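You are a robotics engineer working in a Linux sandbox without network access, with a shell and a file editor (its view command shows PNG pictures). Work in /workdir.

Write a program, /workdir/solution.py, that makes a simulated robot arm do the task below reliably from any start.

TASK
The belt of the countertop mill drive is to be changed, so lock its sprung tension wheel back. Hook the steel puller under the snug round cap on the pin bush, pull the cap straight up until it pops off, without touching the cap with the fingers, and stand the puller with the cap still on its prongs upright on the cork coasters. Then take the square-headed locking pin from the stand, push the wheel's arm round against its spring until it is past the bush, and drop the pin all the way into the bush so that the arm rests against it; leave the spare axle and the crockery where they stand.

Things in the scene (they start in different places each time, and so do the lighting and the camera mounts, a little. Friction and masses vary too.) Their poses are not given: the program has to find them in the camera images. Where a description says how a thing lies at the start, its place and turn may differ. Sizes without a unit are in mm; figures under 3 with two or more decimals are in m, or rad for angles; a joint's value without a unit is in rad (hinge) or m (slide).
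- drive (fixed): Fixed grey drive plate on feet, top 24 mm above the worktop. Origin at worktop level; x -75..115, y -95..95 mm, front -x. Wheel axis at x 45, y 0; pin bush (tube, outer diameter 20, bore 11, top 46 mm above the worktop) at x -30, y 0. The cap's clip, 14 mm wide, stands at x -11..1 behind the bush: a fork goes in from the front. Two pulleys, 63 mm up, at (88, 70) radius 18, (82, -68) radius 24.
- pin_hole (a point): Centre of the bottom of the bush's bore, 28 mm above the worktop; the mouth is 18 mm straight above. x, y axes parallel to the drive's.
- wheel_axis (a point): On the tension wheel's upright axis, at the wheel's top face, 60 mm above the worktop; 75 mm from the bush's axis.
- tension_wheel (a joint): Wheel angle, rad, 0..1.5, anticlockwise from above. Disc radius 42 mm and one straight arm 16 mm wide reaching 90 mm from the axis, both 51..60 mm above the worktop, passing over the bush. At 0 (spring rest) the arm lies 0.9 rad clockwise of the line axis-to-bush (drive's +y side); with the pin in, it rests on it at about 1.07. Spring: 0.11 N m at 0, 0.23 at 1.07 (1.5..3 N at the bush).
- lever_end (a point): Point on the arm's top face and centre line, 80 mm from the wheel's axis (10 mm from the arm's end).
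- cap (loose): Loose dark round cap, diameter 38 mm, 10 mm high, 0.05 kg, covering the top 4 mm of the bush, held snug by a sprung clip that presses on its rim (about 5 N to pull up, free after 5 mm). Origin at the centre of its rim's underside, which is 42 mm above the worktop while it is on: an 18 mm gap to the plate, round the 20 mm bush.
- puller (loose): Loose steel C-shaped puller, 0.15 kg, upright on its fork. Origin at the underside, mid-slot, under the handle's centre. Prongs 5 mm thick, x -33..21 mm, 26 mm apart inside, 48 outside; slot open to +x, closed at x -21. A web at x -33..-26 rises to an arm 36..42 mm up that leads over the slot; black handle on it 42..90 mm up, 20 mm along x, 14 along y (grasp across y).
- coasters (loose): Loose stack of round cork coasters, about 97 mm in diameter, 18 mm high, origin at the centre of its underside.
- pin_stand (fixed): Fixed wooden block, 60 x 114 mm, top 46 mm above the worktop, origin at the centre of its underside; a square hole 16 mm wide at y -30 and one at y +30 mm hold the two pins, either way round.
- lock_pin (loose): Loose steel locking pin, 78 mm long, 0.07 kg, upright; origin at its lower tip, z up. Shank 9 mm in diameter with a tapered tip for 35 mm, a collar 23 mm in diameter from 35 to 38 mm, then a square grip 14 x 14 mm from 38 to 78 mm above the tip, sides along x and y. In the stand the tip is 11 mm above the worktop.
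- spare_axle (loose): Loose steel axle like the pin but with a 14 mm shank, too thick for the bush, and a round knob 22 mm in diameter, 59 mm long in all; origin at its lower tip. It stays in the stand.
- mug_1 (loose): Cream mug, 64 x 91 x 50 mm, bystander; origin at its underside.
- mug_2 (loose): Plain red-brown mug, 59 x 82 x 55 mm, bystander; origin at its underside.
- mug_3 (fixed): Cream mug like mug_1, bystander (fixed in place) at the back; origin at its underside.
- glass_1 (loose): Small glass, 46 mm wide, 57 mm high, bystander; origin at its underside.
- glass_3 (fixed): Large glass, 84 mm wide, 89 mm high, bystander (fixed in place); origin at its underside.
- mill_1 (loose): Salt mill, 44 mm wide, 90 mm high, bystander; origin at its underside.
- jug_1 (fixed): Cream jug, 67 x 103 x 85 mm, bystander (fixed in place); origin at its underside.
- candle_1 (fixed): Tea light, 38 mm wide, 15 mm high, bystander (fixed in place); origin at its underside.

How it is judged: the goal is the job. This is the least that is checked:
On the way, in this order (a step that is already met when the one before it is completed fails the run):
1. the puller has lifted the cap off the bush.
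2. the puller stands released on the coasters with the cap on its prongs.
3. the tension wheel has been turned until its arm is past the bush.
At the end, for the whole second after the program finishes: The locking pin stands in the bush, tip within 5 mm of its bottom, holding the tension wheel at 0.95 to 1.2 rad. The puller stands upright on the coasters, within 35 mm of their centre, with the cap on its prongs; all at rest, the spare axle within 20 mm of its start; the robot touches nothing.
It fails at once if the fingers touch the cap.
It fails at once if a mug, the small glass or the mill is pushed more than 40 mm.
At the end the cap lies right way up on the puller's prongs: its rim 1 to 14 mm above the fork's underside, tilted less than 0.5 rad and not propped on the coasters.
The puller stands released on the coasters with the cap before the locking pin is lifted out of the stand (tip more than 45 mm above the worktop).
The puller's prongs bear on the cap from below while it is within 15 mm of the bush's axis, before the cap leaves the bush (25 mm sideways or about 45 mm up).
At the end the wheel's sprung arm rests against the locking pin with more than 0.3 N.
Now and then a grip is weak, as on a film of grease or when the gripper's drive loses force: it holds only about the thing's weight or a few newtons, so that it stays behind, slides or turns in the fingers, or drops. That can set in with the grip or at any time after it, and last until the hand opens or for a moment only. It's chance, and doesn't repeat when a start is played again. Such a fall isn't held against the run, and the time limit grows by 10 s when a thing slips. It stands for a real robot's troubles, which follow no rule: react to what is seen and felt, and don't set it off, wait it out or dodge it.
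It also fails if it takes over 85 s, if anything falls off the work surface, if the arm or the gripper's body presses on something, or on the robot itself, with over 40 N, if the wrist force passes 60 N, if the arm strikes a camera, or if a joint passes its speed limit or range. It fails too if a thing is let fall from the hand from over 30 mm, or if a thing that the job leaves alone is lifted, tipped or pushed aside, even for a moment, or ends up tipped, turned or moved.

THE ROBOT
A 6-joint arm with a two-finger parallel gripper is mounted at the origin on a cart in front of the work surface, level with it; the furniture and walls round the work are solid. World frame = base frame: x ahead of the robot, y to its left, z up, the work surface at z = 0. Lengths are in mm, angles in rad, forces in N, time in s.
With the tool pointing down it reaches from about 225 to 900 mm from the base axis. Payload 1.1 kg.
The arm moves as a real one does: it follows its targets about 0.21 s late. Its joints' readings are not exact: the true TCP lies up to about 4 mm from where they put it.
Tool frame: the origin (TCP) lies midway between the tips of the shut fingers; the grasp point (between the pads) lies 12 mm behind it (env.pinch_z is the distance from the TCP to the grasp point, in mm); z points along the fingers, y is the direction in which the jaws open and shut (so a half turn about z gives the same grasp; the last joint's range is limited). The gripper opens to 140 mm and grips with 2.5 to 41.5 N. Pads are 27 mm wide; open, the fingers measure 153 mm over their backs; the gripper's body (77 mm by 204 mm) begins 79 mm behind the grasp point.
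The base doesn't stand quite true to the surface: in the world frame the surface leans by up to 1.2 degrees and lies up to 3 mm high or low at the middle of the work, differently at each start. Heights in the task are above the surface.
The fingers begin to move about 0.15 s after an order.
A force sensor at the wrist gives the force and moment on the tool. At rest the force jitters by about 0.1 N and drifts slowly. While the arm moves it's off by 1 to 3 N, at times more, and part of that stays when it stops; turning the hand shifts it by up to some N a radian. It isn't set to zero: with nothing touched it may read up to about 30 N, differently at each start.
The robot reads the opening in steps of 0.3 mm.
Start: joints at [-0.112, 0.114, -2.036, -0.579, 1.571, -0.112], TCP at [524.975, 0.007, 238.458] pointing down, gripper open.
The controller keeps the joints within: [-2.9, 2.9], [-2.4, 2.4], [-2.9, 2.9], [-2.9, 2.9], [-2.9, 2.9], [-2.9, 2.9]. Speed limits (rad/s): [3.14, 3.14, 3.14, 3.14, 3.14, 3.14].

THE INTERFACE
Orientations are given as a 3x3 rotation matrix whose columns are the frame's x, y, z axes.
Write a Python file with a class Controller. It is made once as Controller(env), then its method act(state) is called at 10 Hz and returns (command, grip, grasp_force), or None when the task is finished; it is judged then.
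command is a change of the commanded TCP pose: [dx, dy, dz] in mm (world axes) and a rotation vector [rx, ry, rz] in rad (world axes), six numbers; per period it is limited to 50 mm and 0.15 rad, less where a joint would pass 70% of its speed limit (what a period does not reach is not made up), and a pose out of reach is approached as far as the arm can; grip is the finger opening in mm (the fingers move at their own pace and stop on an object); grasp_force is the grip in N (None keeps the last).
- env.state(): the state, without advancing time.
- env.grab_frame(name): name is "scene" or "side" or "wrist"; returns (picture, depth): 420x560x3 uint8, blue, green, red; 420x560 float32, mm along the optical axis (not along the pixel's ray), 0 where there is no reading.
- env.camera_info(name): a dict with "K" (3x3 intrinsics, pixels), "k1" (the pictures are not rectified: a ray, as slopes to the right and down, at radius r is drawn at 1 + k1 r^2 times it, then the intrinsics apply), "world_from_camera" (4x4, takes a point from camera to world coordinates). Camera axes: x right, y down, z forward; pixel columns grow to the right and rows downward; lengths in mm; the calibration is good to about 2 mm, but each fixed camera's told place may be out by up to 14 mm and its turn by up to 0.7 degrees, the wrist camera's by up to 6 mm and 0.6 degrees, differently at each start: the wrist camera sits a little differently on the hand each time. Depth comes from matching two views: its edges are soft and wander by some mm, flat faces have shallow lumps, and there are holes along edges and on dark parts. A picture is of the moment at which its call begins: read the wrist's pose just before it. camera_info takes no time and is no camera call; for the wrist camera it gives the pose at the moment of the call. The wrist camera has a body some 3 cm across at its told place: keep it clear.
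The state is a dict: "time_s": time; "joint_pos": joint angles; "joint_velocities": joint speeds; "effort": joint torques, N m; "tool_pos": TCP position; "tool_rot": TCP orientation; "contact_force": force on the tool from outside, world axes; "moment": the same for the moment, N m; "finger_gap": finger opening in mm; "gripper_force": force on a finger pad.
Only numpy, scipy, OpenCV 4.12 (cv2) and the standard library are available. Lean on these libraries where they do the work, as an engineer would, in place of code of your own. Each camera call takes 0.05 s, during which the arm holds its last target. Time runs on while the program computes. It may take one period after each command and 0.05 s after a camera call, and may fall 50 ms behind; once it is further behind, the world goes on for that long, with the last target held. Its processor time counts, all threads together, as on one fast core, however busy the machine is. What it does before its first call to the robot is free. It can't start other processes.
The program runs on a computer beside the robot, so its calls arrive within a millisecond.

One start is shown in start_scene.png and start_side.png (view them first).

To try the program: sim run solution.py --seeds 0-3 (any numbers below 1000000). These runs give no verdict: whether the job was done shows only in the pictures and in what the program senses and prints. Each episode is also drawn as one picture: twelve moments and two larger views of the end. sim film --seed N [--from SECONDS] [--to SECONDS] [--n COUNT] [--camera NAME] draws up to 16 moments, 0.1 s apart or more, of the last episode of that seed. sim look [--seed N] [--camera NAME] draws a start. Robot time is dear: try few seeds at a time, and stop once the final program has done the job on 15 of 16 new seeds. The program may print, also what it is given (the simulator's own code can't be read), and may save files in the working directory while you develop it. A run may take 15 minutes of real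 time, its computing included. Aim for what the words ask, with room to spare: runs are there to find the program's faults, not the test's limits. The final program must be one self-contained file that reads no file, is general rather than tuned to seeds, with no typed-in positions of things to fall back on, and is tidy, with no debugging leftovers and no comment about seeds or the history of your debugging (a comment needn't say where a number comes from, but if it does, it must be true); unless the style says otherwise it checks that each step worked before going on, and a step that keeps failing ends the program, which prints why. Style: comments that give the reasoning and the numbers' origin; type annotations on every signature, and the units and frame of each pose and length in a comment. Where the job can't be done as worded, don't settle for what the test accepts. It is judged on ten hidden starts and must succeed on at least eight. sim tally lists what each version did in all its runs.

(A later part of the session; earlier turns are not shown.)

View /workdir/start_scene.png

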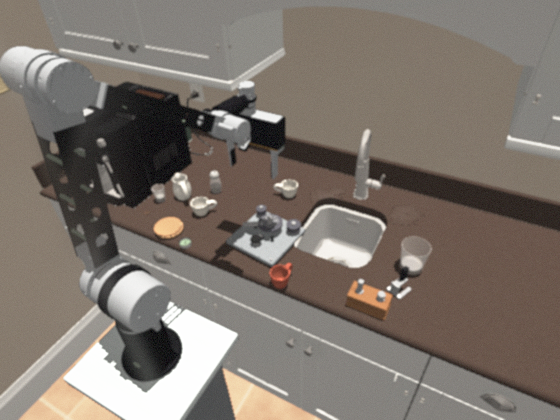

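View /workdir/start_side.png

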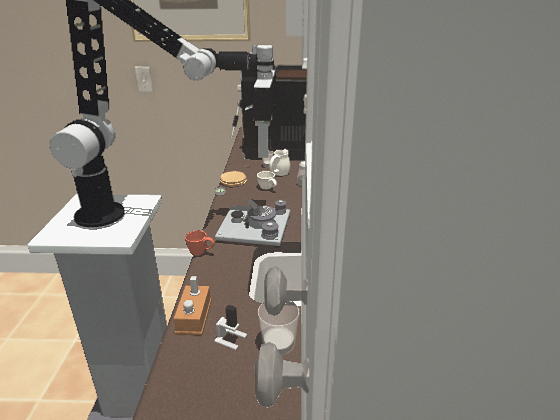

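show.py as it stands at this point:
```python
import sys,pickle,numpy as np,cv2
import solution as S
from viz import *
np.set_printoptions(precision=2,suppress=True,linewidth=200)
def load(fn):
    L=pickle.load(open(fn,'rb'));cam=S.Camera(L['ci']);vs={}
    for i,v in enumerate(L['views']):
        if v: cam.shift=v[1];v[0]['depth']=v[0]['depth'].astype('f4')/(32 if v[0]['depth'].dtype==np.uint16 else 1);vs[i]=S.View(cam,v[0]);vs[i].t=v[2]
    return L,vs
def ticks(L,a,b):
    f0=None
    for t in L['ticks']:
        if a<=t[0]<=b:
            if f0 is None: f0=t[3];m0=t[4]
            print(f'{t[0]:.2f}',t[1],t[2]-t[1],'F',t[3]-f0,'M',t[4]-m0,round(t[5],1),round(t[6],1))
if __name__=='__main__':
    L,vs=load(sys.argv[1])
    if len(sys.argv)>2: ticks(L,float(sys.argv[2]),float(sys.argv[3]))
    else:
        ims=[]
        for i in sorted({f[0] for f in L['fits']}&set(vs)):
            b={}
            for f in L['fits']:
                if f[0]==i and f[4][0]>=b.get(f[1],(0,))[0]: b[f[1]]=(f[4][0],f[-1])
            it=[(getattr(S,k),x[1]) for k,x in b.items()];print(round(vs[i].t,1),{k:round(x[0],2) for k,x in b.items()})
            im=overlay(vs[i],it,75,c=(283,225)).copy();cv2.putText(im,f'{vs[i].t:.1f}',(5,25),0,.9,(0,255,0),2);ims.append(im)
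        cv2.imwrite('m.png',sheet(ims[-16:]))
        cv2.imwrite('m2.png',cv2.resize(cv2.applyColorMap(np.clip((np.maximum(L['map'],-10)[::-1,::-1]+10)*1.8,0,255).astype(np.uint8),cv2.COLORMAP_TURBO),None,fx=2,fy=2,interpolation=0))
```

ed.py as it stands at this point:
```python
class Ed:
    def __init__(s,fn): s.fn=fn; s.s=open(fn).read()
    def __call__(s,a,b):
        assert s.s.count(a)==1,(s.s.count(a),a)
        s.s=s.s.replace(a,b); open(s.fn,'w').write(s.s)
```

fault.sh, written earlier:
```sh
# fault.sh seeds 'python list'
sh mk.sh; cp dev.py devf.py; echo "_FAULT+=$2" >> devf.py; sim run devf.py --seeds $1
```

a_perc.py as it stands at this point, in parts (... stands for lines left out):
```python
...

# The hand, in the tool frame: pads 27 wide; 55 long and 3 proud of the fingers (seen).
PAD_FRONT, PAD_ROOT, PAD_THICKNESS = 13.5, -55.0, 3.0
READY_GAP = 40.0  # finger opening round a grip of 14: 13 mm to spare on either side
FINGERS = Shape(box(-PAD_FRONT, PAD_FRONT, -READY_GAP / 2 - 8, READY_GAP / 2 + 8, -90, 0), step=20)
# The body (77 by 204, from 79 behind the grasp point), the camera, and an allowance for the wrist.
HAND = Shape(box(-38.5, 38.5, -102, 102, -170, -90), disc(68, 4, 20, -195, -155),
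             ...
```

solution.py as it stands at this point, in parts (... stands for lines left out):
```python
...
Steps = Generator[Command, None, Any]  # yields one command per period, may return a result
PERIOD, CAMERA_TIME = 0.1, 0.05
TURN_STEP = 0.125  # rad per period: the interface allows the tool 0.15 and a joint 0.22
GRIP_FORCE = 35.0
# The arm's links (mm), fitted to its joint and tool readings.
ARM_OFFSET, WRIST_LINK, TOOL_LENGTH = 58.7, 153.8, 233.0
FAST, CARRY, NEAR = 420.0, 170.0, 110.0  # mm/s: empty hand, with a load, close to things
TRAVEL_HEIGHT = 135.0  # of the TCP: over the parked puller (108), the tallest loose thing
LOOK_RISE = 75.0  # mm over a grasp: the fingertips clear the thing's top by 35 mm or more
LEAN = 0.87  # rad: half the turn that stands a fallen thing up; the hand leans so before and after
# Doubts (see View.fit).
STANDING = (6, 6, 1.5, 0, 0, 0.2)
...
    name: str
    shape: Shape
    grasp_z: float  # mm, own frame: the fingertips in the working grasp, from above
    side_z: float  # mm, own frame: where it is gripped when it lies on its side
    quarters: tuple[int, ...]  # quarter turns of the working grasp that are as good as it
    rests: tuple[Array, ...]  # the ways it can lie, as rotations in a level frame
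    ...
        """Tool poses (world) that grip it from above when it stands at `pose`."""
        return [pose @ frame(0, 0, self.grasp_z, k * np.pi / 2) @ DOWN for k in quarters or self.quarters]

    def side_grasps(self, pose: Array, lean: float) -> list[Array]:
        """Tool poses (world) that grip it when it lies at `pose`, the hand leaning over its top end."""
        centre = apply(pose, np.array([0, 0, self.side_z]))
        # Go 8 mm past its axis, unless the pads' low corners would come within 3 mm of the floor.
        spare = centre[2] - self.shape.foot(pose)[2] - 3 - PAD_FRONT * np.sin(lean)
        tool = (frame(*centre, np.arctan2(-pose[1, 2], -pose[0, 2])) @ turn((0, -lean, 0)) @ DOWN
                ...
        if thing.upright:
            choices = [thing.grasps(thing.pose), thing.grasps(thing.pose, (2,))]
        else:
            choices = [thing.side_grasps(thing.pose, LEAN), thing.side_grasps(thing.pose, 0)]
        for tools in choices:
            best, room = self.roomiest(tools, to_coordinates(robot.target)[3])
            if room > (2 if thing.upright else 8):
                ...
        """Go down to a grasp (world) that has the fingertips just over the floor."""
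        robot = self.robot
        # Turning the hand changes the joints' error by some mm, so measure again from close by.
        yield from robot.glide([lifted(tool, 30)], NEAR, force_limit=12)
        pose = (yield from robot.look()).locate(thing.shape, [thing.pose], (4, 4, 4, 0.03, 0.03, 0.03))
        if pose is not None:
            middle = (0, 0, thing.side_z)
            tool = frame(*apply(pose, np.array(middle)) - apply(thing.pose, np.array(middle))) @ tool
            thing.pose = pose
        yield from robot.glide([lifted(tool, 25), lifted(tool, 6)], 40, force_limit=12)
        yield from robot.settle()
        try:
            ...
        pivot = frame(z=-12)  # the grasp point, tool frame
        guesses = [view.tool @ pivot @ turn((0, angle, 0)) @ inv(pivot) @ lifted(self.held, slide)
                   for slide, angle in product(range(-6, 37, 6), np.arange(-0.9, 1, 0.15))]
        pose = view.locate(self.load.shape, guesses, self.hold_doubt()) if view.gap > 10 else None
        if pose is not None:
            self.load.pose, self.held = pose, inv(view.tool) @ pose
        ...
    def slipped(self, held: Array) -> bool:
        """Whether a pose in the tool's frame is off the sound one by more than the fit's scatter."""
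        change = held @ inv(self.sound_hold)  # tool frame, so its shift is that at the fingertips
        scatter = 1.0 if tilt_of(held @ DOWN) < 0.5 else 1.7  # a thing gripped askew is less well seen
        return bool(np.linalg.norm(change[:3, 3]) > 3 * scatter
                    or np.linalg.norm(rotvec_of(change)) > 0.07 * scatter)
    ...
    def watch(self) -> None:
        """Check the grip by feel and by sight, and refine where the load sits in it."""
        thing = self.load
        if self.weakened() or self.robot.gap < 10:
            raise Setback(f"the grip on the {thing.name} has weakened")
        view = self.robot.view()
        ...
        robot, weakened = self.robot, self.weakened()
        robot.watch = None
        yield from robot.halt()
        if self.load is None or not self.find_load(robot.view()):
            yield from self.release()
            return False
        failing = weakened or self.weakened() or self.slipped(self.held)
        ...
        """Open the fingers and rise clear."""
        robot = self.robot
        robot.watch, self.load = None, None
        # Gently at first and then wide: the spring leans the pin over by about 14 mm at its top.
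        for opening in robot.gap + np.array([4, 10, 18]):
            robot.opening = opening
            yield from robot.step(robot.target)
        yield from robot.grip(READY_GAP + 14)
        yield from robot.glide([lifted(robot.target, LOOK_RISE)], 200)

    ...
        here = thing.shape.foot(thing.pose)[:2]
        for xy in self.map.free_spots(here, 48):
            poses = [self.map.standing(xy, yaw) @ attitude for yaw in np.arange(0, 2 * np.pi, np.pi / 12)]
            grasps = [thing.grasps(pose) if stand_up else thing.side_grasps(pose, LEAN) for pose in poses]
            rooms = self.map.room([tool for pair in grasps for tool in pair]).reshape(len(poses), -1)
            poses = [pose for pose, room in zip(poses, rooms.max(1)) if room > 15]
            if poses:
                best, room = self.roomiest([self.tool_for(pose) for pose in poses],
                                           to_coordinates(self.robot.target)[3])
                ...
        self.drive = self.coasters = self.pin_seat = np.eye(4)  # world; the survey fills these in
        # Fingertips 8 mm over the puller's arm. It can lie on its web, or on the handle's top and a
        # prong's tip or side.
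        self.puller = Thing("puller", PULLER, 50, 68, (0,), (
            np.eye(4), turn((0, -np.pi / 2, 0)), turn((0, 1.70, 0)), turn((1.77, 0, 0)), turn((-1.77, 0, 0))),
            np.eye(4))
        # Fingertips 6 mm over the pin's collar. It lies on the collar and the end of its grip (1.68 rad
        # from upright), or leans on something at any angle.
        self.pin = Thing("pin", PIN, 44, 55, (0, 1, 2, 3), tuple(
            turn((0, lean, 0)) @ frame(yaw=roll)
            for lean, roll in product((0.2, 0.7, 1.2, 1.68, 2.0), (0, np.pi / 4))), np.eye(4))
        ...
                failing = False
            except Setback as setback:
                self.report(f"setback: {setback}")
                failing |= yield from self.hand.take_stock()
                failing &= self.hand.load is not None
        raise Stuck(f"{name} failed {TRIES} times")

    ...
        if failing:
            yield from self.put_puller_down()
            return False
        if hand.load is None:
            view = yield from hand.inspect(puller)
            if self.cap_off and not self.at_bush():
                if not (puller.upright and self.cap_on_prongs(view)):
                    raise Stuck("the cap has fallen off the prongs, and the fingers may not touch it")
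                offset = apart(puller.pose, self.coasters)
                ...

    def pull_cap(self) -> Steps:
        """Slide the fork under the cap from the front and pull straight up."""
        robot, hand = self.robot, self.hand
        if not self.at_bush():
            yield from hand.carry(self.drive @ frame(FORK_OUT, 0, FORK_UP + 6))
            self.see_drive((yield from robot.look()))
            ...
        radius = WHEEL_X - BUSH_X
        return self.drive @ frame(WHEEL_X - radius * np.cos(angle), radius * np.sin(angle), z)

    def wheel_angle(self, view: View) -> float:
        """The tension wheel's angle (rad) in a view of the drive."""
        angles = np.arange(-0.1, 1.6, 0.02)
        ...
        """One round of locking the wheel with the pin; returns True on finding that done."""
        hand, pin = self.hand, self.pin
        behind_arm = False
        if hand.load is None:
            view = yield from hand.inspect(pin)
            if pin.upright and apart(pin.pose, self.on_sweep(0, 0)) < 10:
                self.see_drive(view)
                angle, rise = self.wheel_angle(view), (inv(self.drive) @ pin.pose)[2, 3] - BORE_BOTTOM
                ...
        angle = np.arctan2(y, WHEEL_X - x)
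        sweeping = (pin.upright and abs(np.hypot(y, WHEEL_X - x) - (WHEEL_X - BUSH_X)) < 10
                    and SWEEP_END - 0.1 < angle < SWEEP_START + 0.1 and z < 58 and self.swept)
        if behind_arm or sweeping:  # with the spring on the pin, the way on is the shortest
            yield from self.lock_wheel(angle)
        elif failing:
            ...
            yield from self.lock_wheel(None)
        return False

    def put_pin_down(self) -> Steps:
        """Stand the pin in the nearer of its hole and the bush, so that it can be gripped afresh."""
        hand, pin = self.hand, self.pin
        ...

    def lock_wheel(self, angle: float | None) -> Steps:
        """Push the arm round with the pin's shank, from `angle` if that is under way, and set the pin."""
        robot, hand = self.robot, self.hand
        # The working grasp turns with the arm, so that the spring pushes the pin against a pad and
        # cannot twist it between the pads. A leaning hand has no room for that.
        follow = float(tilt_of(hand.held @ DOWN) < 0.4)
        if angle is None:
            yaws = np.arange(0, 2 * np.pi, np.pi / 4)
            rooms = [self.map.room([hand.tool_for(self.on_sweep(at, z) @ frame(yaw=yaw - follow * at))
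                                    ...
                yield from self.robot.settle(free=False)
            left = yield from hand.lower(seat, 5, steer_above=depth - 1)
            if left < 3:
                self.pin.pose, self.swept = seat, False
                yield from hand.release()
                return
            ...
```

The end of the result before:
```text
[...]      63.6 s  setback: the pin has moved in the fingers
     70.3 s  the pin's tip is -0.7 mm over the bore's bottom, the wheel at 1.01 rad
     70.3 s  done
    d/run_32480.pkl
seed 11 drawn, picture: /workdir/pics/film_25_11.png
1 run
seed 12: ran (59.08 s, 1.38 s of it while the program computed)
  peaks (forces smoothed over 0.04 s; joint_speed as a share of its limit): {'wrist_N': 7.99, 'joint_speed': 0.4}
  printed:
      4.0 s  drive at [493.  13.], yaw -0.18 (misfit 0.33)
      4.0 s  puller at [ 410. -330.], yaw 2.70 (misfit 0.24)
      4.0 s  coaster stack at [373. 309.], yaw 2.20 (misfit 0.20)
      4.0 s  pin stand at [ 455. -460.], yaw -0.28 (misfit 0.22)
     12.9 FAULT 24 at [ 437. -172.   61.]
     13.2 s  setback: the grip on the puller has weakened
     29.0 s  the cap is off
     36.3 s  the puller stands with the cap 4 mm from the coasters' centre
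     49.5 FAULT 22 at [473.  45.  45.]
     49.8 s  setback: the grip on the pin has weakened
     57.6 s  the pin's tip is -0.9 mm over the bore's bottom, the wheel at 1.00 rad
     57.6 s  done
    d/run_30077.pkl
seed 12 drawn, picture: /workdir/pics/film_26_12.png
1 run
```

```bash
cd /workdir; python3 show.py d/run_30407.pkl 46.3 48.5; python3 show.py d/run_30407.pkl; cp m.png m3.png;  python3 show.py d/run_30077.pkl 49 51;python3 show.py d/run_32480.pkl 60 65.5; sim film --seed 12 --from 12.8 --to 27 --n 16 --camera wrist; sim film --seed 2 --from 56 --to 85 --n 16 --camera wrist; python3 -c "
import cv2,numpy as np,glob,os
a=[cv2.imread(f) for f in sorted(glob.glob('pics/part_*'),key=os.path.getmtime)[-2:]]
cv2.imwrite('m.png',np.vstack(a))"
```

View /workdir/m3.png

View /workdir/m.png

```text
46.34 [510.3   14.36  92.26] [-11.11 -10.98   0.27] F [0. 0. 0.] M [0. 0. 0.] 13.7 35.0
46.49 [503.56   8.64  92.25] [ -9.96 -12.28   0.25] F [-0.13  0.48 -0.23] M [0.02 0.02 0.02] 13.7 35.0
46.64 [497.68   1.83  92.33] [ -8.79 -13.11   0.13] F [ 0.02 -0.39  0.14] M [-0.15  0.02  0.05] 18.4 2.6
46.74 [494.52  -2.7   92.45] [ 1.31  1.78 -0.09] F [-0.35 -1.34  0.59] M [-0.26  0.03  0.08] 21.8 2.7
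46.84 [494.17  -3.09  92.5 ] [ 3.51  4.92 -0.18] F [-0.29 -0.73  0.03] M [-0.26  0.02  0.07] 22.1 2.6
46.94 [495.6   -1.24  92.59] [ 2.08  3.07 -0.26] F [-0.09 -0.44 -0.74] M [-0.24  0.    0.07] 22.1 2.5
47.04 [496.87   0.43  92.54] [ 0.81  1.39 -0.21] F [ 0.24 -0.6  -0.59] M [-0.25 -0.03  0.07] 22.1 2.6
47.14 [497.52   1.27  92.5 ] [ 0.15  0.56 -0.17] F [-0.39 -0.67 -0.27] M [-0.27 -0.05  0.05] 22.1 2.6
47.24 [497.79   1.63  92.47] [-0.12  0.2  -0.14] F [-0.46 -0.6   0.05] M [-0.27 -0.04  0.05] 22.1 2.6
47.34 [497.86   1.76  92.42] [-0.18  0.07 -0.09] F [-0.38 -0.65  0.17] M [-0.28 -0.04  0.05] 22.1 2.6
47.56 [497.74   2.    92.15] [-0.06 -0.18  0.18] F [-0.32  0.31 -0.74] M [-0.11 -0.04  0.05] 13.7 34.8
47.66 [497.73   1.88  92.14] [-0.05 -0.06  0.19] F [-0.95 -0.83 -0.16] M [-0.33  0.11  0.06] 18.4 2.0
47.76 [497.73   1.8   92.15] [-0.06  0.03  0.18] F [-0.7  -1.28  0.06] M [-0.4   0.07  0.05] 28.5 1.8
47.86 [497.67   1.71  92.11] [0.01 0.12 0.22] F [-1.67 -1.89  0.01] M [-0.59  0.32  0.06] 35.8 0.0
47.96 [497.66   1.7   92.1 ] [0.02 0.12 0.23] F [-1.94 -1.83 -0.01] M [-0.61  0.33  0.04] 44.2 0.0
48.06 [497.68   1.74  92.12] [-0.    0.09  0.21] F [-1.76 -1.93 -0.09] M [-0.59  0.31  0.06] 52.9 0.0
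48.16 [497.68   1.82  92.11] [-0.01  0.    0.22] F [-1.8  -1.94 -0.02] M [-0.6   0.32  0.05] 53.9 0.0
48.26 [497.69   1.87  92.11] [-0.01 -0.05  0.22] F [-1.56 -1.89 -0.04] M [-0.59  0.31  0.05] 53.9 0.0
48.36 [497.67   1.91  92.14] [ 0.01 -0.08  6.85] F [-1.58 -1.93 -0.48] M [-0.6   0.31  0.05] 53.9 0.0
48.46 [496.39   2.08  93.72] [ 1.29 -0.25 18.6 ] F [-1.74 -1.41 -0.75] M [-0.59  0.32  0.06] 53.9 0.0
0.0 {'DRIVE': np.float64(0.86)}
6.3 {'PULLER': np.float64(0.74)}
8.5 {'PULLER': np.float64(0.84)}
13.4 {'DRIVE': np.float64(0.9)}
14.7 {'DRIVE': np.float64(0.92)}
17.3 {'PULLER': np.float64(0.86)}
18.1 {'PULLER': np.float64(0.82)}
21.9 {'PULLER': np.float64(0.78)}
24.0 {'PULLER': np.float64(0.85)}
24.2 {'DRIVE': np.float64(0.88)}
31.4 {'COASTERS': np.float64(0.87)}
35.3 {'PULLER': np.float64(0.77)}
38.1 {'PIN': np.float64(0.92)}
40.2 {'PIN': np.float64(0.95)}
44.8 {'DRIVE': np.float64(0.89)}
46.5 {'PIN': np.float64(0.93)}
47.3 {'PIN': np.float64(0.54)}
49.7 {'PIN': np.float64(0.0)}
50.5 {'PIN': np.float64(0.82)}
49.08 [490.57  64.26  89.76] [-11.08 -10.46   0.04] F [0. 0. 0.] M [0. 0. 0.] 13.7 35.0
49.23 [483.9   58.45  89.68] [ -9.9  -11.74   0.07] F [ 0.57 -0.74  1.01] M [ 0.05  0.01 -0.04] 13.7 35.0
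49.38 [477.94  51.88  89.58] [ -8.57 -12.87   0.12] F [-0.13  0.64  0.75] M [ 0.1   0.05 -0.09] 13.7 35.0
49.53 [472.78  44.62  89.47] [ -7.06 -13.81   0.2 ] F [-1.43  0.53  0.62] M [ 0.14  0.08 -0.16] 13.7 35.0
49.68 [468.5   36.78  89.35] [ -5.4  -14.55   0.31] F [-1.42  0.21  1.69] M [ 0.21  0.12 -0.21] 13.7 35.0
49.83 [465.43  28.2   89.4 ] [ -3.87 -13.96   0.27] F [-0.75  0.45  1.52] M [ 0.09  0.07 -0.29] 20.8 3.4
49.93 [464.2   23.33  89.5 ] [ 1.24  4.87 -0.11] F [-1.47 -0.73  2.5 ] M [ 0.09  0.13 -0.29] 21.8 3.8
50.03 [464.05  23.47  89.48] [ 1.38  4.74 -0.08] F [-0.98 -0.25  1.71] M [ 0.01  0.12 -0.3 ] 22.1 3.2
50.13 [464.83  25.95  89.67] [ 0.61  2.25 -0.28] F [-0.84  1.59  1.73] M [ 0.38  0.06 -0.29] 17.4 12.5
50.23 [465.33  27.23  89.66] [ 0.11  0.98 -0.26] F [-1.33  0.21  2.19] M [ 0.08  0.19 -0.29] 14.1 34.4
50.33 [465.34  27.95  89.37] [0.09 0.25 0.03] F [-0.46  0.15  0.98] M [ 0.14  0.08 -0.29] 14.1 34.4
50.43 [465.29  28.25  89.17] [ 0.14 -0.05  0.23] F [-0.76  0.    1.22] M [ 0.12  0.08 -0.27] 14.1 34.4
50.65 [465.34  28.31  89.15] [-0.68 -1.67  2.51] F [-0.88  0.53  1.4 ] M [ 0.2   0.12 -0.29] 14.1 34.4
50.80 [465.01  27.28  89.95] [-2.08 -6.58  3.99] F [-1.06  0.02  0.16] M [ 0.21  0.14 -0.29] 14.1 34.4
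50.95 [463.63  24.41  91.95] [ -2.02 -11.02   1.99] F [-0.77  0.97  0.44] M [ 0.29  0.17 -0.32] 14.1 34.4
60.08 [501.13  43.56  89.58] [-4.19 -0.94 -2.4 ] F [0. 0. 0.] M [0. 0. 0.] 15.1 34.9
60.23 [498.39  43.37  87.43] [-10.16  -2.79  -0.2 ] F [-0.35  0.35 -0.12] M [-0.01 -0.01  0.01] 15.1 34.9
60.38 [492.04  42.7   86.59] [-12.25  -5.15   0.67] F [ 1.77  0.98 -0.39] M [ 0.21 -0.4   0.03] 15.1 34.9
60.52 [484.95  40.59  87.04] [-13.19  -7.06   0.25] F [ 1.58  1.61 -0.25] M [ 0.24 -0.4   0.05] 15.1 34.9
60.67 [476.93  37.3   87.07] [-12.65  -8.72   0.25] F [ 1.26  1.51 -0.64] M [ 0.34 -0.37  0.05] 15.1 34.9
60.83 [469.23  33.01  87.1 ] [-11.76 -10.28   0.26] F [2.11 1.72 0.12] M [ 0.44 -0.33  0.07] 15.1 34.9
60.98 [462.06  27.74  87.12] [-10.67 -11.63   0.27] F [ 0.79  2.04 -0.95] M [ 0.54 -0.27  0.08] 15.1 34.9
61.12 [455.57  21.58  87.14] [ -9.42 -12.75   0.29] F [1.42 2.36 0.89] M [ 0.61 -0.22  0.1 ] 15.1 34.9
61.27 [449.85  14.79  87.14] [ -8.04 -13.82   0.32] F [ 0.06  2.8  -0.4 ] M [ 0.66 -0.16  0.12] 15.1 34.9
61.42 [444.98   7.35  87.11] [ -6.49 -14.72   0.37] F [0.14 3.61 0.02] M [ 0.69 -0.11  0.13] 15.1 34.9
61.58 [441.04  -0.58  87.07] [ -4.74 -14.53   0.44] F [-0.24  3.58  0.24] M [ 0.74 -0.07  0.15] 15.1 34.9
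61.73 [438.24  -8.26  87.07] [ -2.73 -10.32   0.45] F [-0.62  2.43  1.06] M [ 0.73 -0.09  0.15] 15.1 34.8
61.88 [436.74 -13.57  87.11] [-1.23 -5.01  0.42] F [ 0.55  3.05 -0.05] M [ 0.72 -0.16  0.17] 15.1 34.8
62.02 [435.91 -16.3   87.12] [-0.39 -2.28  0.4 ] F [0.5  2.9  0.07] M [ 0.75 -0.13  0.17] 15.1 34.8
62.17 [435.57 -17.53  87.17] [-0.06 -1.05  0.35] F [ 0.26  3.38 -0.24] M [ 0.77 -0.1   0.17] 15.1 34.8
62.33 [435.46 -18.05  87.21] [ 0.05 -0.53  0.31] F [ 0.09  3.51 -0.69] M [ 0.76 -0.07  0.15] 15.1 34.8
62.52 [435.43 -18.34  87.26] [ 0.61  1.93 -0.03] F [-0.17  3.58 -0.89] M [ 0.79 -0.02  0.17] 15.1 34.8
62.67 [435.59 -17.87  87.41] [ 1.42  5.36 -0.72] F [-0.23  3.4  -0.94] M [0.71 0.12 0.15] 15.1 34.9
62.83 [436.09 -14.69  86.99] [ 1.35  3.92 -0.53] F [-0.35  3.23  0.58] M [0.69 0.08 0.15] 15.1 34.9
62.98 [436.87 -12.01  86.51] [ 0.56  1.23 -0.05] F [-0.59  2.83  0.44] M [0.71 0.09 0.15] 15.1 34.9
63.12 [437.26 -10.98  86.34] [0.18 0.2  0.11] F [-0.48  2.77  0.25] M [0.71 0.12 0.15] 15.1 34.9
63.27 [437.38 -10.74  86.31] [ 0.06 -0.04  0.15] F [-0.61  2.91  0.13] M [0.72 0.13 0.16] 15.1 34.9
63.42 [437.46 -10.7   86.31] [-0.07 -0.13  0.14] F [-0.9   2.91 -0.35] M [0.73 0.14 0.15] 15.1 34.9
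63.58 [438.37 -10.78  86.75] [-0.81 -0.25 -0.29] F [-0.61  2.95 -0.48] M [0.78 0.13 0.16] 15.1 34.9
63.73 [438.29 -10.81  86.72] [0.07 0.03 0.04] F [-0.62  3.26  0.21] M [0.79 0.11 0.16] 15.1 34.9
63.83 [438.3  -10.8   86.71] [0.06 0.02 0.04] F [-0.62  3.2   0.29] M [0.8  0.11 0.16] 15.1 34.9
63.92 [438.3 -10.8  86.7] [0.07 0.02 0.05] F [-0.47  3.12  0.44] M [0.78 0.1  0.16] 15.1 34.9
64.16 [438.29 -10.78  86.62] [-0.45 -0.08  0.01] F [0.18 2.76 0.42] M [ 0.7  -0.    0.17] 15.1 34.9
64.31 [438.18 -10.65  86.4 ] [-0.87 -0.3   0.11] F [0.37 2.85 0.65] M [ 0.72 -0.1   0.17] 15.1 34.8
64.46 [437.65 -10.67  85.97] [-0.33 -0.28  0.54] F [0.59 3.07 0.03] M [ 0.74 -0.14  0.18] 15.1 34.8
64.61 [437.35 -10.71  86.02] [-0.03 -0.24  0.49] F [ 0.56  3.13 -0.62] M [ 0.75 -0.15  0.17] 15.1 34.8
64.76 [437.23 -10.76  86.11] [-0.02 -0.31  0.4 ] F [ 0.19  3.09 -0.85] M [ 0.75 -0.08  0.17] 15.1 34.8
64.91 [437.56 -10.88  86.45] [-0.16 -0.42  0.04] F [-0.89  3.09 -0.63] M [0.79 0.09 0.16] 15.1 34.9
65.06 [437.66 -11.02  86.69] [-0.16 -0.38 -1.87] F [-0.57  3.21 -0.8 ] M [0.81 0.11 0.15] 15.1 34.9
65.21 [438.16 -11.1   86.13] [-0.63 -0.27 -2.97] F [-0.25  3.15  0.64] M [0.79 0.03 0.17] 15.1 34.9
65.36 [438.07 -10.85  84.38] [-0.73 -0.51 -1.23] F [-0.    2.68  0.73] M [ 0.69 -0.02  0.17] 15.1 34.8
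picture: /workdir/pics/part_5_12.png
picture: /workdir/pics/part_6_2.png
```

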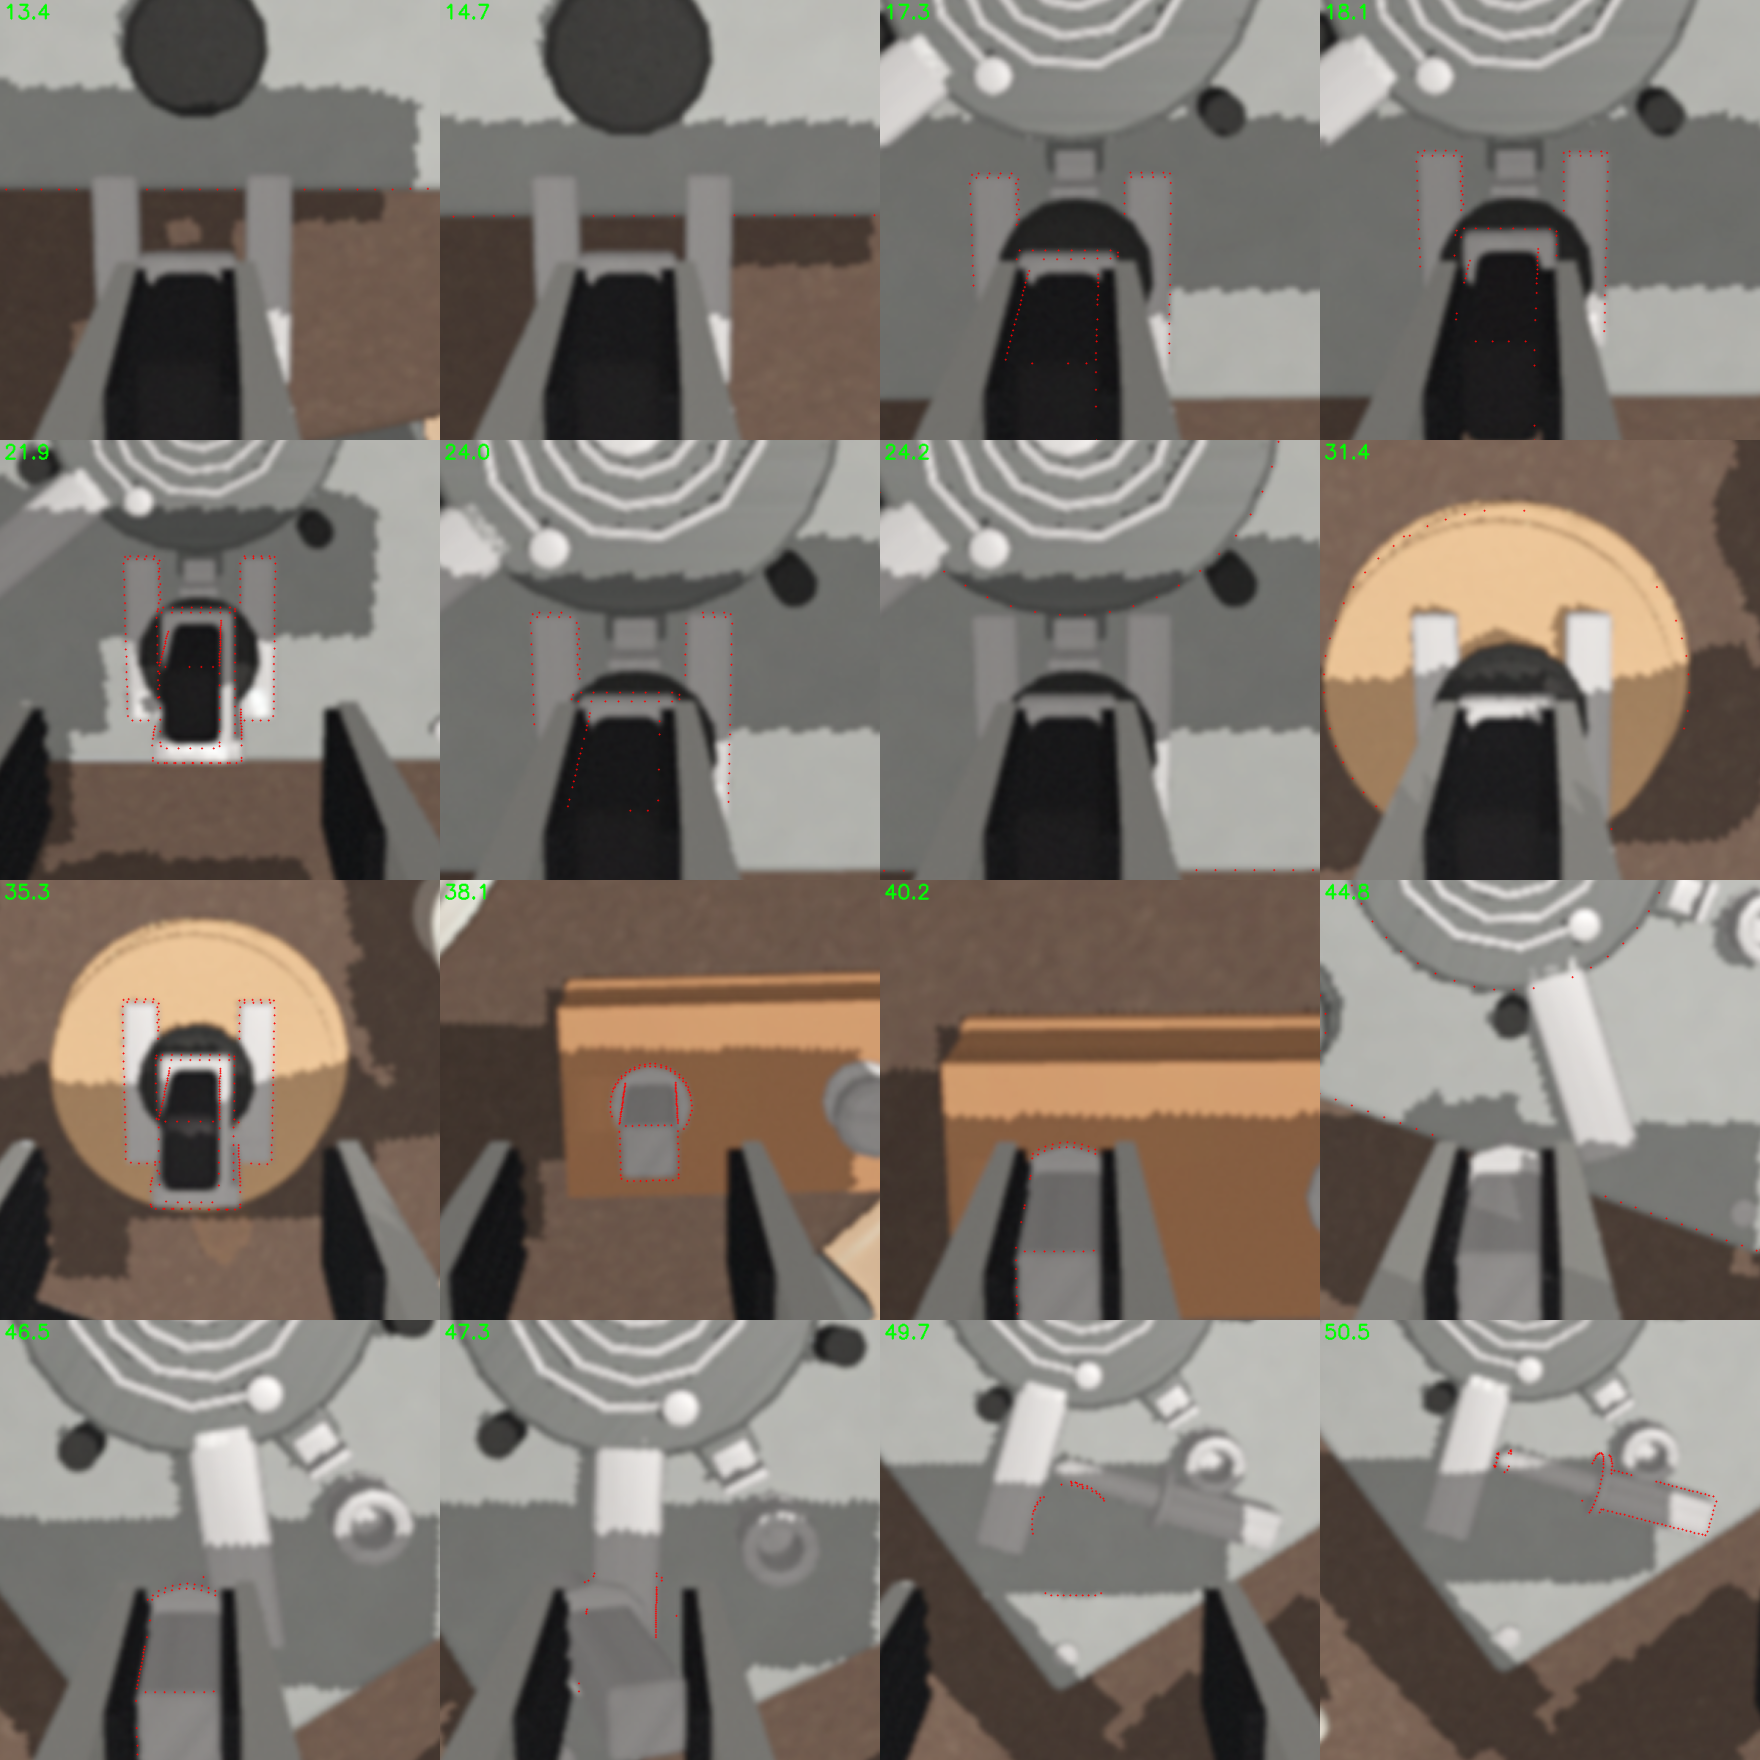

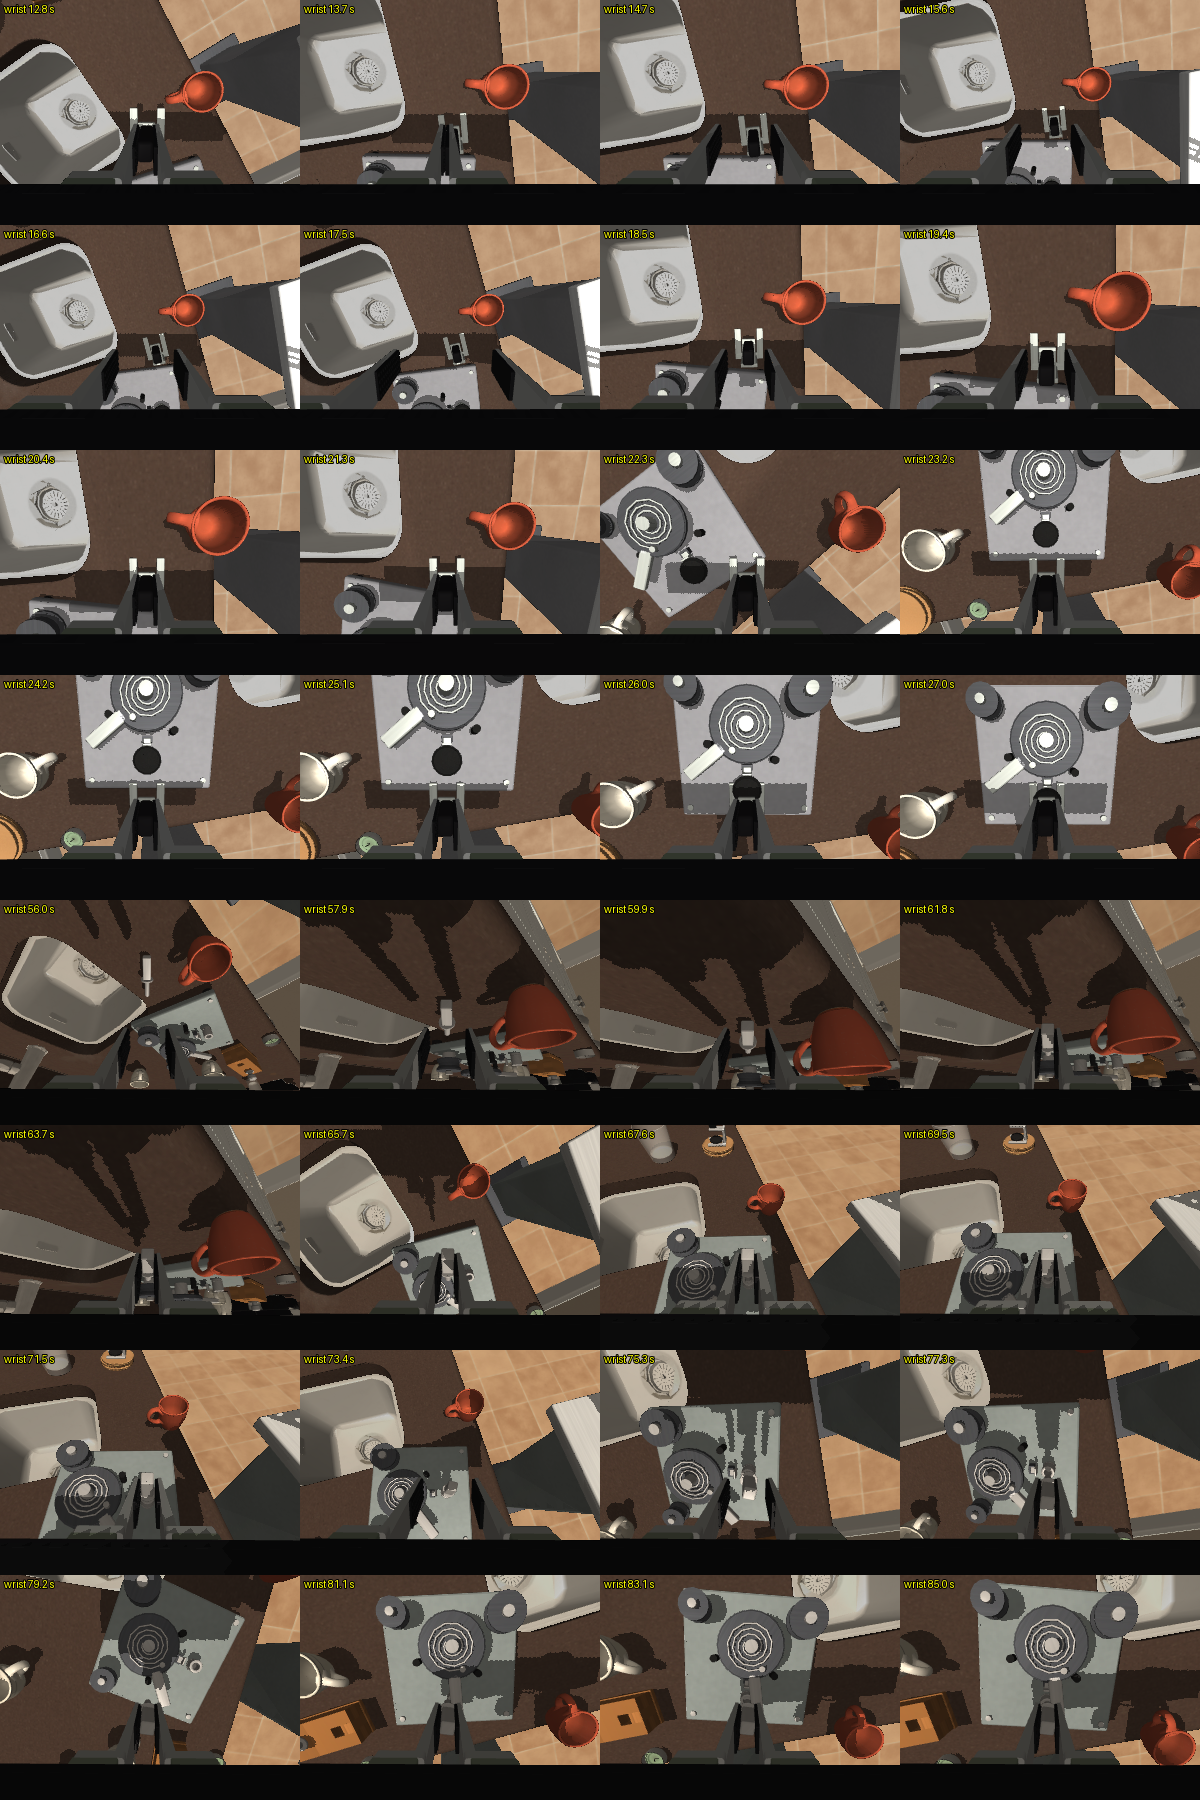

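```bash
cd /workdir; python3 - <<'E'
from ed import Ed
r=Ed('b_task.py');a=Ed('a_perc.py')
a("READY_GAP = 40.0  # finger opening round a grip of 14: 13 mm to spare on either side","READY_GAP = 34.0  # finger opening round a grip of 14: 10 mm to spare on either side")
a("-READY_GAP / 2 - 8, READY_GAP / 2 + 8","-READY_GAP / 2 - 7, READY_GAP / 2 + 7")
r("GRIP_FORCE = 35.0","GRIP_FORCE = 40.0")
r("robot.grip(READY_GAP + 14)","robot.grip(RELEASE_GAP)")
r("LEAN = 0.87","RELEASE_GAP = 54.0  # the spring leans the released pin over by about 14 mm at its top\nEMPTY_GAP = 7.0  # fingers closer than this hold nothing: the thinnest part is the 9 mm shank\nLEAN = 0.87")
r("        # Gently at first and then wide: the spring leans the pin over by about 14 mm at its top.\n        for opening in robot.gap + np.array([4, 10, 18]):","        for opening in robot.gap + np.array([4, 10, 18]):  # gently, lest the spring fling the pin")
r("if view.gap > 10 else","if view.gap > EMPTY_GAP else")
r("self.robot.gap < 10:","self.robot.gap < EMPTY_GAP:")
r("    side_z: float  # mm, own frame: where it is gripped when it lies on its side","    side_z: tuple[float, ...]  # mm, own frame: where it can be gripped when it lies, best first")
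r('''    def side_grasps(self, pose: Array, lean: float) -> list[Array]:
        """Tool poses (world) that grip it when it lies at `pose`, the hand leaning over its top end."""
        centre = apply(pose, np.array([0, 0, self.side_z]))
''','''    def side_grasps(self, pose: Array, lean: float, z: float) -> list[Array]:
        """Tool poses (world) that grip it at its own `z` when it lies at `pose`, the hand leaning
        over its top end. The first has the camera on the upper side, from where it sees more."""
        centre = apply(pose, np.array([0, 0, z]))
''')
r("""            choices = [thing.side_grasps(thing.pose, LEAN), thing.side_grasps(thing.pose, 0)]
""","""            choices = [[tool] for tool in thing.side_grasps(thing.pose, LEAN, thing.side_z[0])]
            choices += [thing.side_grasps(thing.pose, 0, z) for z in thing.side_z]
""")
r("""        yield from robot.glide([lifted(tool, 30)], NEAR, force_limit=12)
""","""        yield from robot.glide([lifted(tool, 38)], NEAR, force_limit=12)
""")
r("""            middle = (0, 0, thing.side_z)
            tool = frame(*apply(pose, np.array(middle)) - apply(thing.pose, np.array(middle))) @ tool
""","""            tool = frame(*(pose @ inv(thing.pose) @ tool - tool)[:3, 3]) @ tool
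""")
r("[lifted(tool, 25), lifted(tool, 6)], 40, force_limit=12)","[lifted(tool, 33), lifted(tool, 5)], 25, force_limit=5)")
r("scatter = 1.0 if tilt_of(held @ DOWN) < 0.5 else 1.7","scatter = 1 if tilt_of(held @ DOWN) < 0.5 else 2")
r("""            grasps = [thing.grasps(pose) if stand_up else thing.side_grasps(pose, LEAN) for pose in poses]
            rooms = self.map.room([tool for pair in grasps for tool in pair]).reshape(len(poses), -1)
            poses = [pose for pose, room in zip(poses, rooms.max(1)) if room > 15]
""","""            grasps = [thing.grasps(pose) if stand_up else thing.side_grasps(pose, LEAN, thing.side_z[0])
                      for pose in poses]
            rooms = self.map.room([tools[0] for tools in grasps])
            # Keep a turn only if its neighbours would do too: the thing settles a little when let go.
            poses = [pose for pose, room in zip(poses, ndimage.minimum_filter1d(rooms, 3, mode="wrap"))
                     if room > 12]
""")
r('PULLER, 50, 68, (0,)','PULLER, 50, (68, 80), (0,)')
r('PIN, 44, 55, (0, 1, 2, 3)','PIN, 44, (55, 66, 76, 19), (0, 1, 2, 3)')
r("""                failing |= yield from self.hand.take_stock()
""","""                failing |= yield from self.ease_off()
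                failing |= yield from self.hand.take_stock()
""")
r('''    def put_pin_down(''','''    def ease_off(self) -> Steps:
        """If the spring has prised a weak grip open, let the arm back, so that the pin comes straight
        again and is not flung out. Returns whether that was done."""
        pin = inv(self.drive) @ self.pin.pose
        if not (self.swept and self.robot.gap > 17.5 and pin[2, 3] > BUSH_TOP):  # the grip is 14 thick
            return False
        self.robot.watch, self.swept = None, False
        angle, yaw = np.arctan2(pin[1, 3], WHEEL_X - pin[0, 3]), yaw_of(pin)
        yield from self.hand.move([self.on_sweep(at, SWEEP_Z) @ frame(yaw=yaw + self.follow * (angle - at))
                                   for at in np.linspace(angle, SWEEP_START, 20)], 60, np.inf)
        return True

    def put_pin_down(''')
r("""        # The working grasp turns with the arm, so that the spring pushes the pin against a pad and
        # cannot twist it between the pads. A leaning hand has no room for that.
        follow = float(tilt_of(hand.held @ DOWN) < 0.4)
""","")
r("""        robot, hand = self.robot, self.hand
        if angle is None:""","""        robot, hand, follow = self.robot, self.hand, self.follow
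        if angle is None:""")
r('''    def wheel_angle(''','''    @property
    def follow(self) -> float:
        """How far the hand turns with the wheel's arm: fully in the working grasp, so that the spring
        pushes the pin against a pad and cannot twist it; a leaning hand has no room for that."""
        return float(tilt_of(self.hand.held @ DOWN) < 0.4)

    def wheel_angle(''')
r("""        if self.load is None or not self.find_load(robot.view()):
            yield from self.release()""","""        if self.load is None or not self.find_load(robot.view()):
            yield from self.release()""")
r("""        if hand.load is None:
            view = yield from hand.inspect(pin)
""","""        if hand.load is None:
            self.swept = False
            view = yield from hand.inspect(pin)
""")
r("self.pin.pose, self.swept = seat, False","self.pin.pose = seat")
r("if not (self.swept and self.robot.gap","if not (self.swept and self.hand.load and self.robot.gap")
r("""        if behind_arm or sweeping:""","""        if behind_arm or sweeping:""")
E
rm d/run*; sh fault.sh 10 "[('puller','-90<d[0]<-75 and abs(d[1])<5 and d[2]<58',26,4),('pin','s.swept and d[1]<45','weak',999)]"; sh fault.sh 13 "[('pin','s.swept and d[1]<35',45,4)]"; sh fault.sh 14 "[('puller','abs(d[1])<60 and d[0]>-110',40,4)]"
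```

```text
seed 10: ran (19.51 s, 0.91 s of it while the program computed)
  peaks (forces smoothed over 0.04 s; joint_speed as a share of its limit): {'wrist_N': 2.06, 'joint_speed': 0.43}
  printed:
      4.0 s  drive at [509. -28.], yaw -0.28 (misfit 0.37)
      4.0 s  puller at [ 447. -461.], yaw 1.40 (misfit 0.26)
      4.0 s  coaster stack at [445. 356.], yaw 1.50 (misfit 0.19)
      4.0 s  pin stand at [ 411. -365.], yaw 2.40 (misfit 0.24)
     13.8 FAULT 26 at [429. -18.  54.]
     14.1 s  setback: the grip on the puller has weakened
     17.8 s  giving up: the puller is lost
    d/run_30407.pkl
seed 10 drawn, picture: /workdir/pics/film_27_10.png
1 run
seed 13: stopped at 70.21 s: the force at the wrist passed 60 N (70.21 s, 1.69 s of it while the program computed)
  peaks (forces smoothed over 0.04 s; joint_speed as a share of its limit): {'wrist_N': 60.01, 'joint_speed': 0.48}
  printed:
      4.0 s  drive at [581.   7.], yaw -0.18 (misfit 0.33)
      4.0 s  puller at [ 507. -490.], yaw 1.30 (misfit 0.27)
      4.0 s  coaster stack at [371. 306.], yaw 2.40 (misfit 0.19)
      4.0 s  pin stand at [ 394. -393.], yaw -2.98 (misfit 0.25)
     18.8 s  the cap is off
     26.4 s  the puller stands with the cap 5 mm from the coasters' centre
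     32.0 s  setback: the grip on the pin has weakened
     47.2 FAULT 45 at [558.  35.  48.]
     47.5 s  setback: the grip on the pin has weakened
     57.3 s  setback: something pushed back with more than 5 N
     63.2 s  setback: something pushed back with more than 5 N
     69.2 s  setback: something pushed back with more than 5 N
seed 13 drawn, picture: /workdir/pics/film_28_13.png
1 run
seed 14: ran (95.19 s, 2.79 s of it while the program computed)
  peaks (forces smoothed over 0.04 s; joint_speed as a share of its limit): {'wrist_N': 9.96, 'joint_speed': 0.38}
  printed:
      4.0 s  drive at [619.  10.], yaw 0.20 (misfit 0.32)
      4.0 s  puller at [390. 285.], yaw 0.30 (misfit 0.30)
      4.0 s  coaster stack at [ 503. -475.], yaw 3.00 (misfit 0.17)
      4.0 s  pin stand at [ 384. -439.], yaw 0.00 (misfit 0.25)
     11.6 FAULT 40 at [515.   9.  39.]
     11.9 s  setback: the grip on the puller has weakened
     21.8 s  putting the puller down in a better position
     22.1 s  setback: the grip on the puller has weakened
     35.4 s  putting the puller down in a better position
     49.7 s  setback: the puller has moved in the fingers
     66.1 s  the cap is off
     74.8 s  the puller stands with the cap 5 mm from the coasters' centre
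     93.7 s  the pin's tip is -0.5 mm over the bore's bottom, the wheel at 1.01 rad
     93.7 s  done
    d/run_30853.pkl
seed 14 drawn, picture: /workdir/pics/film_29_14.png
1 run
```

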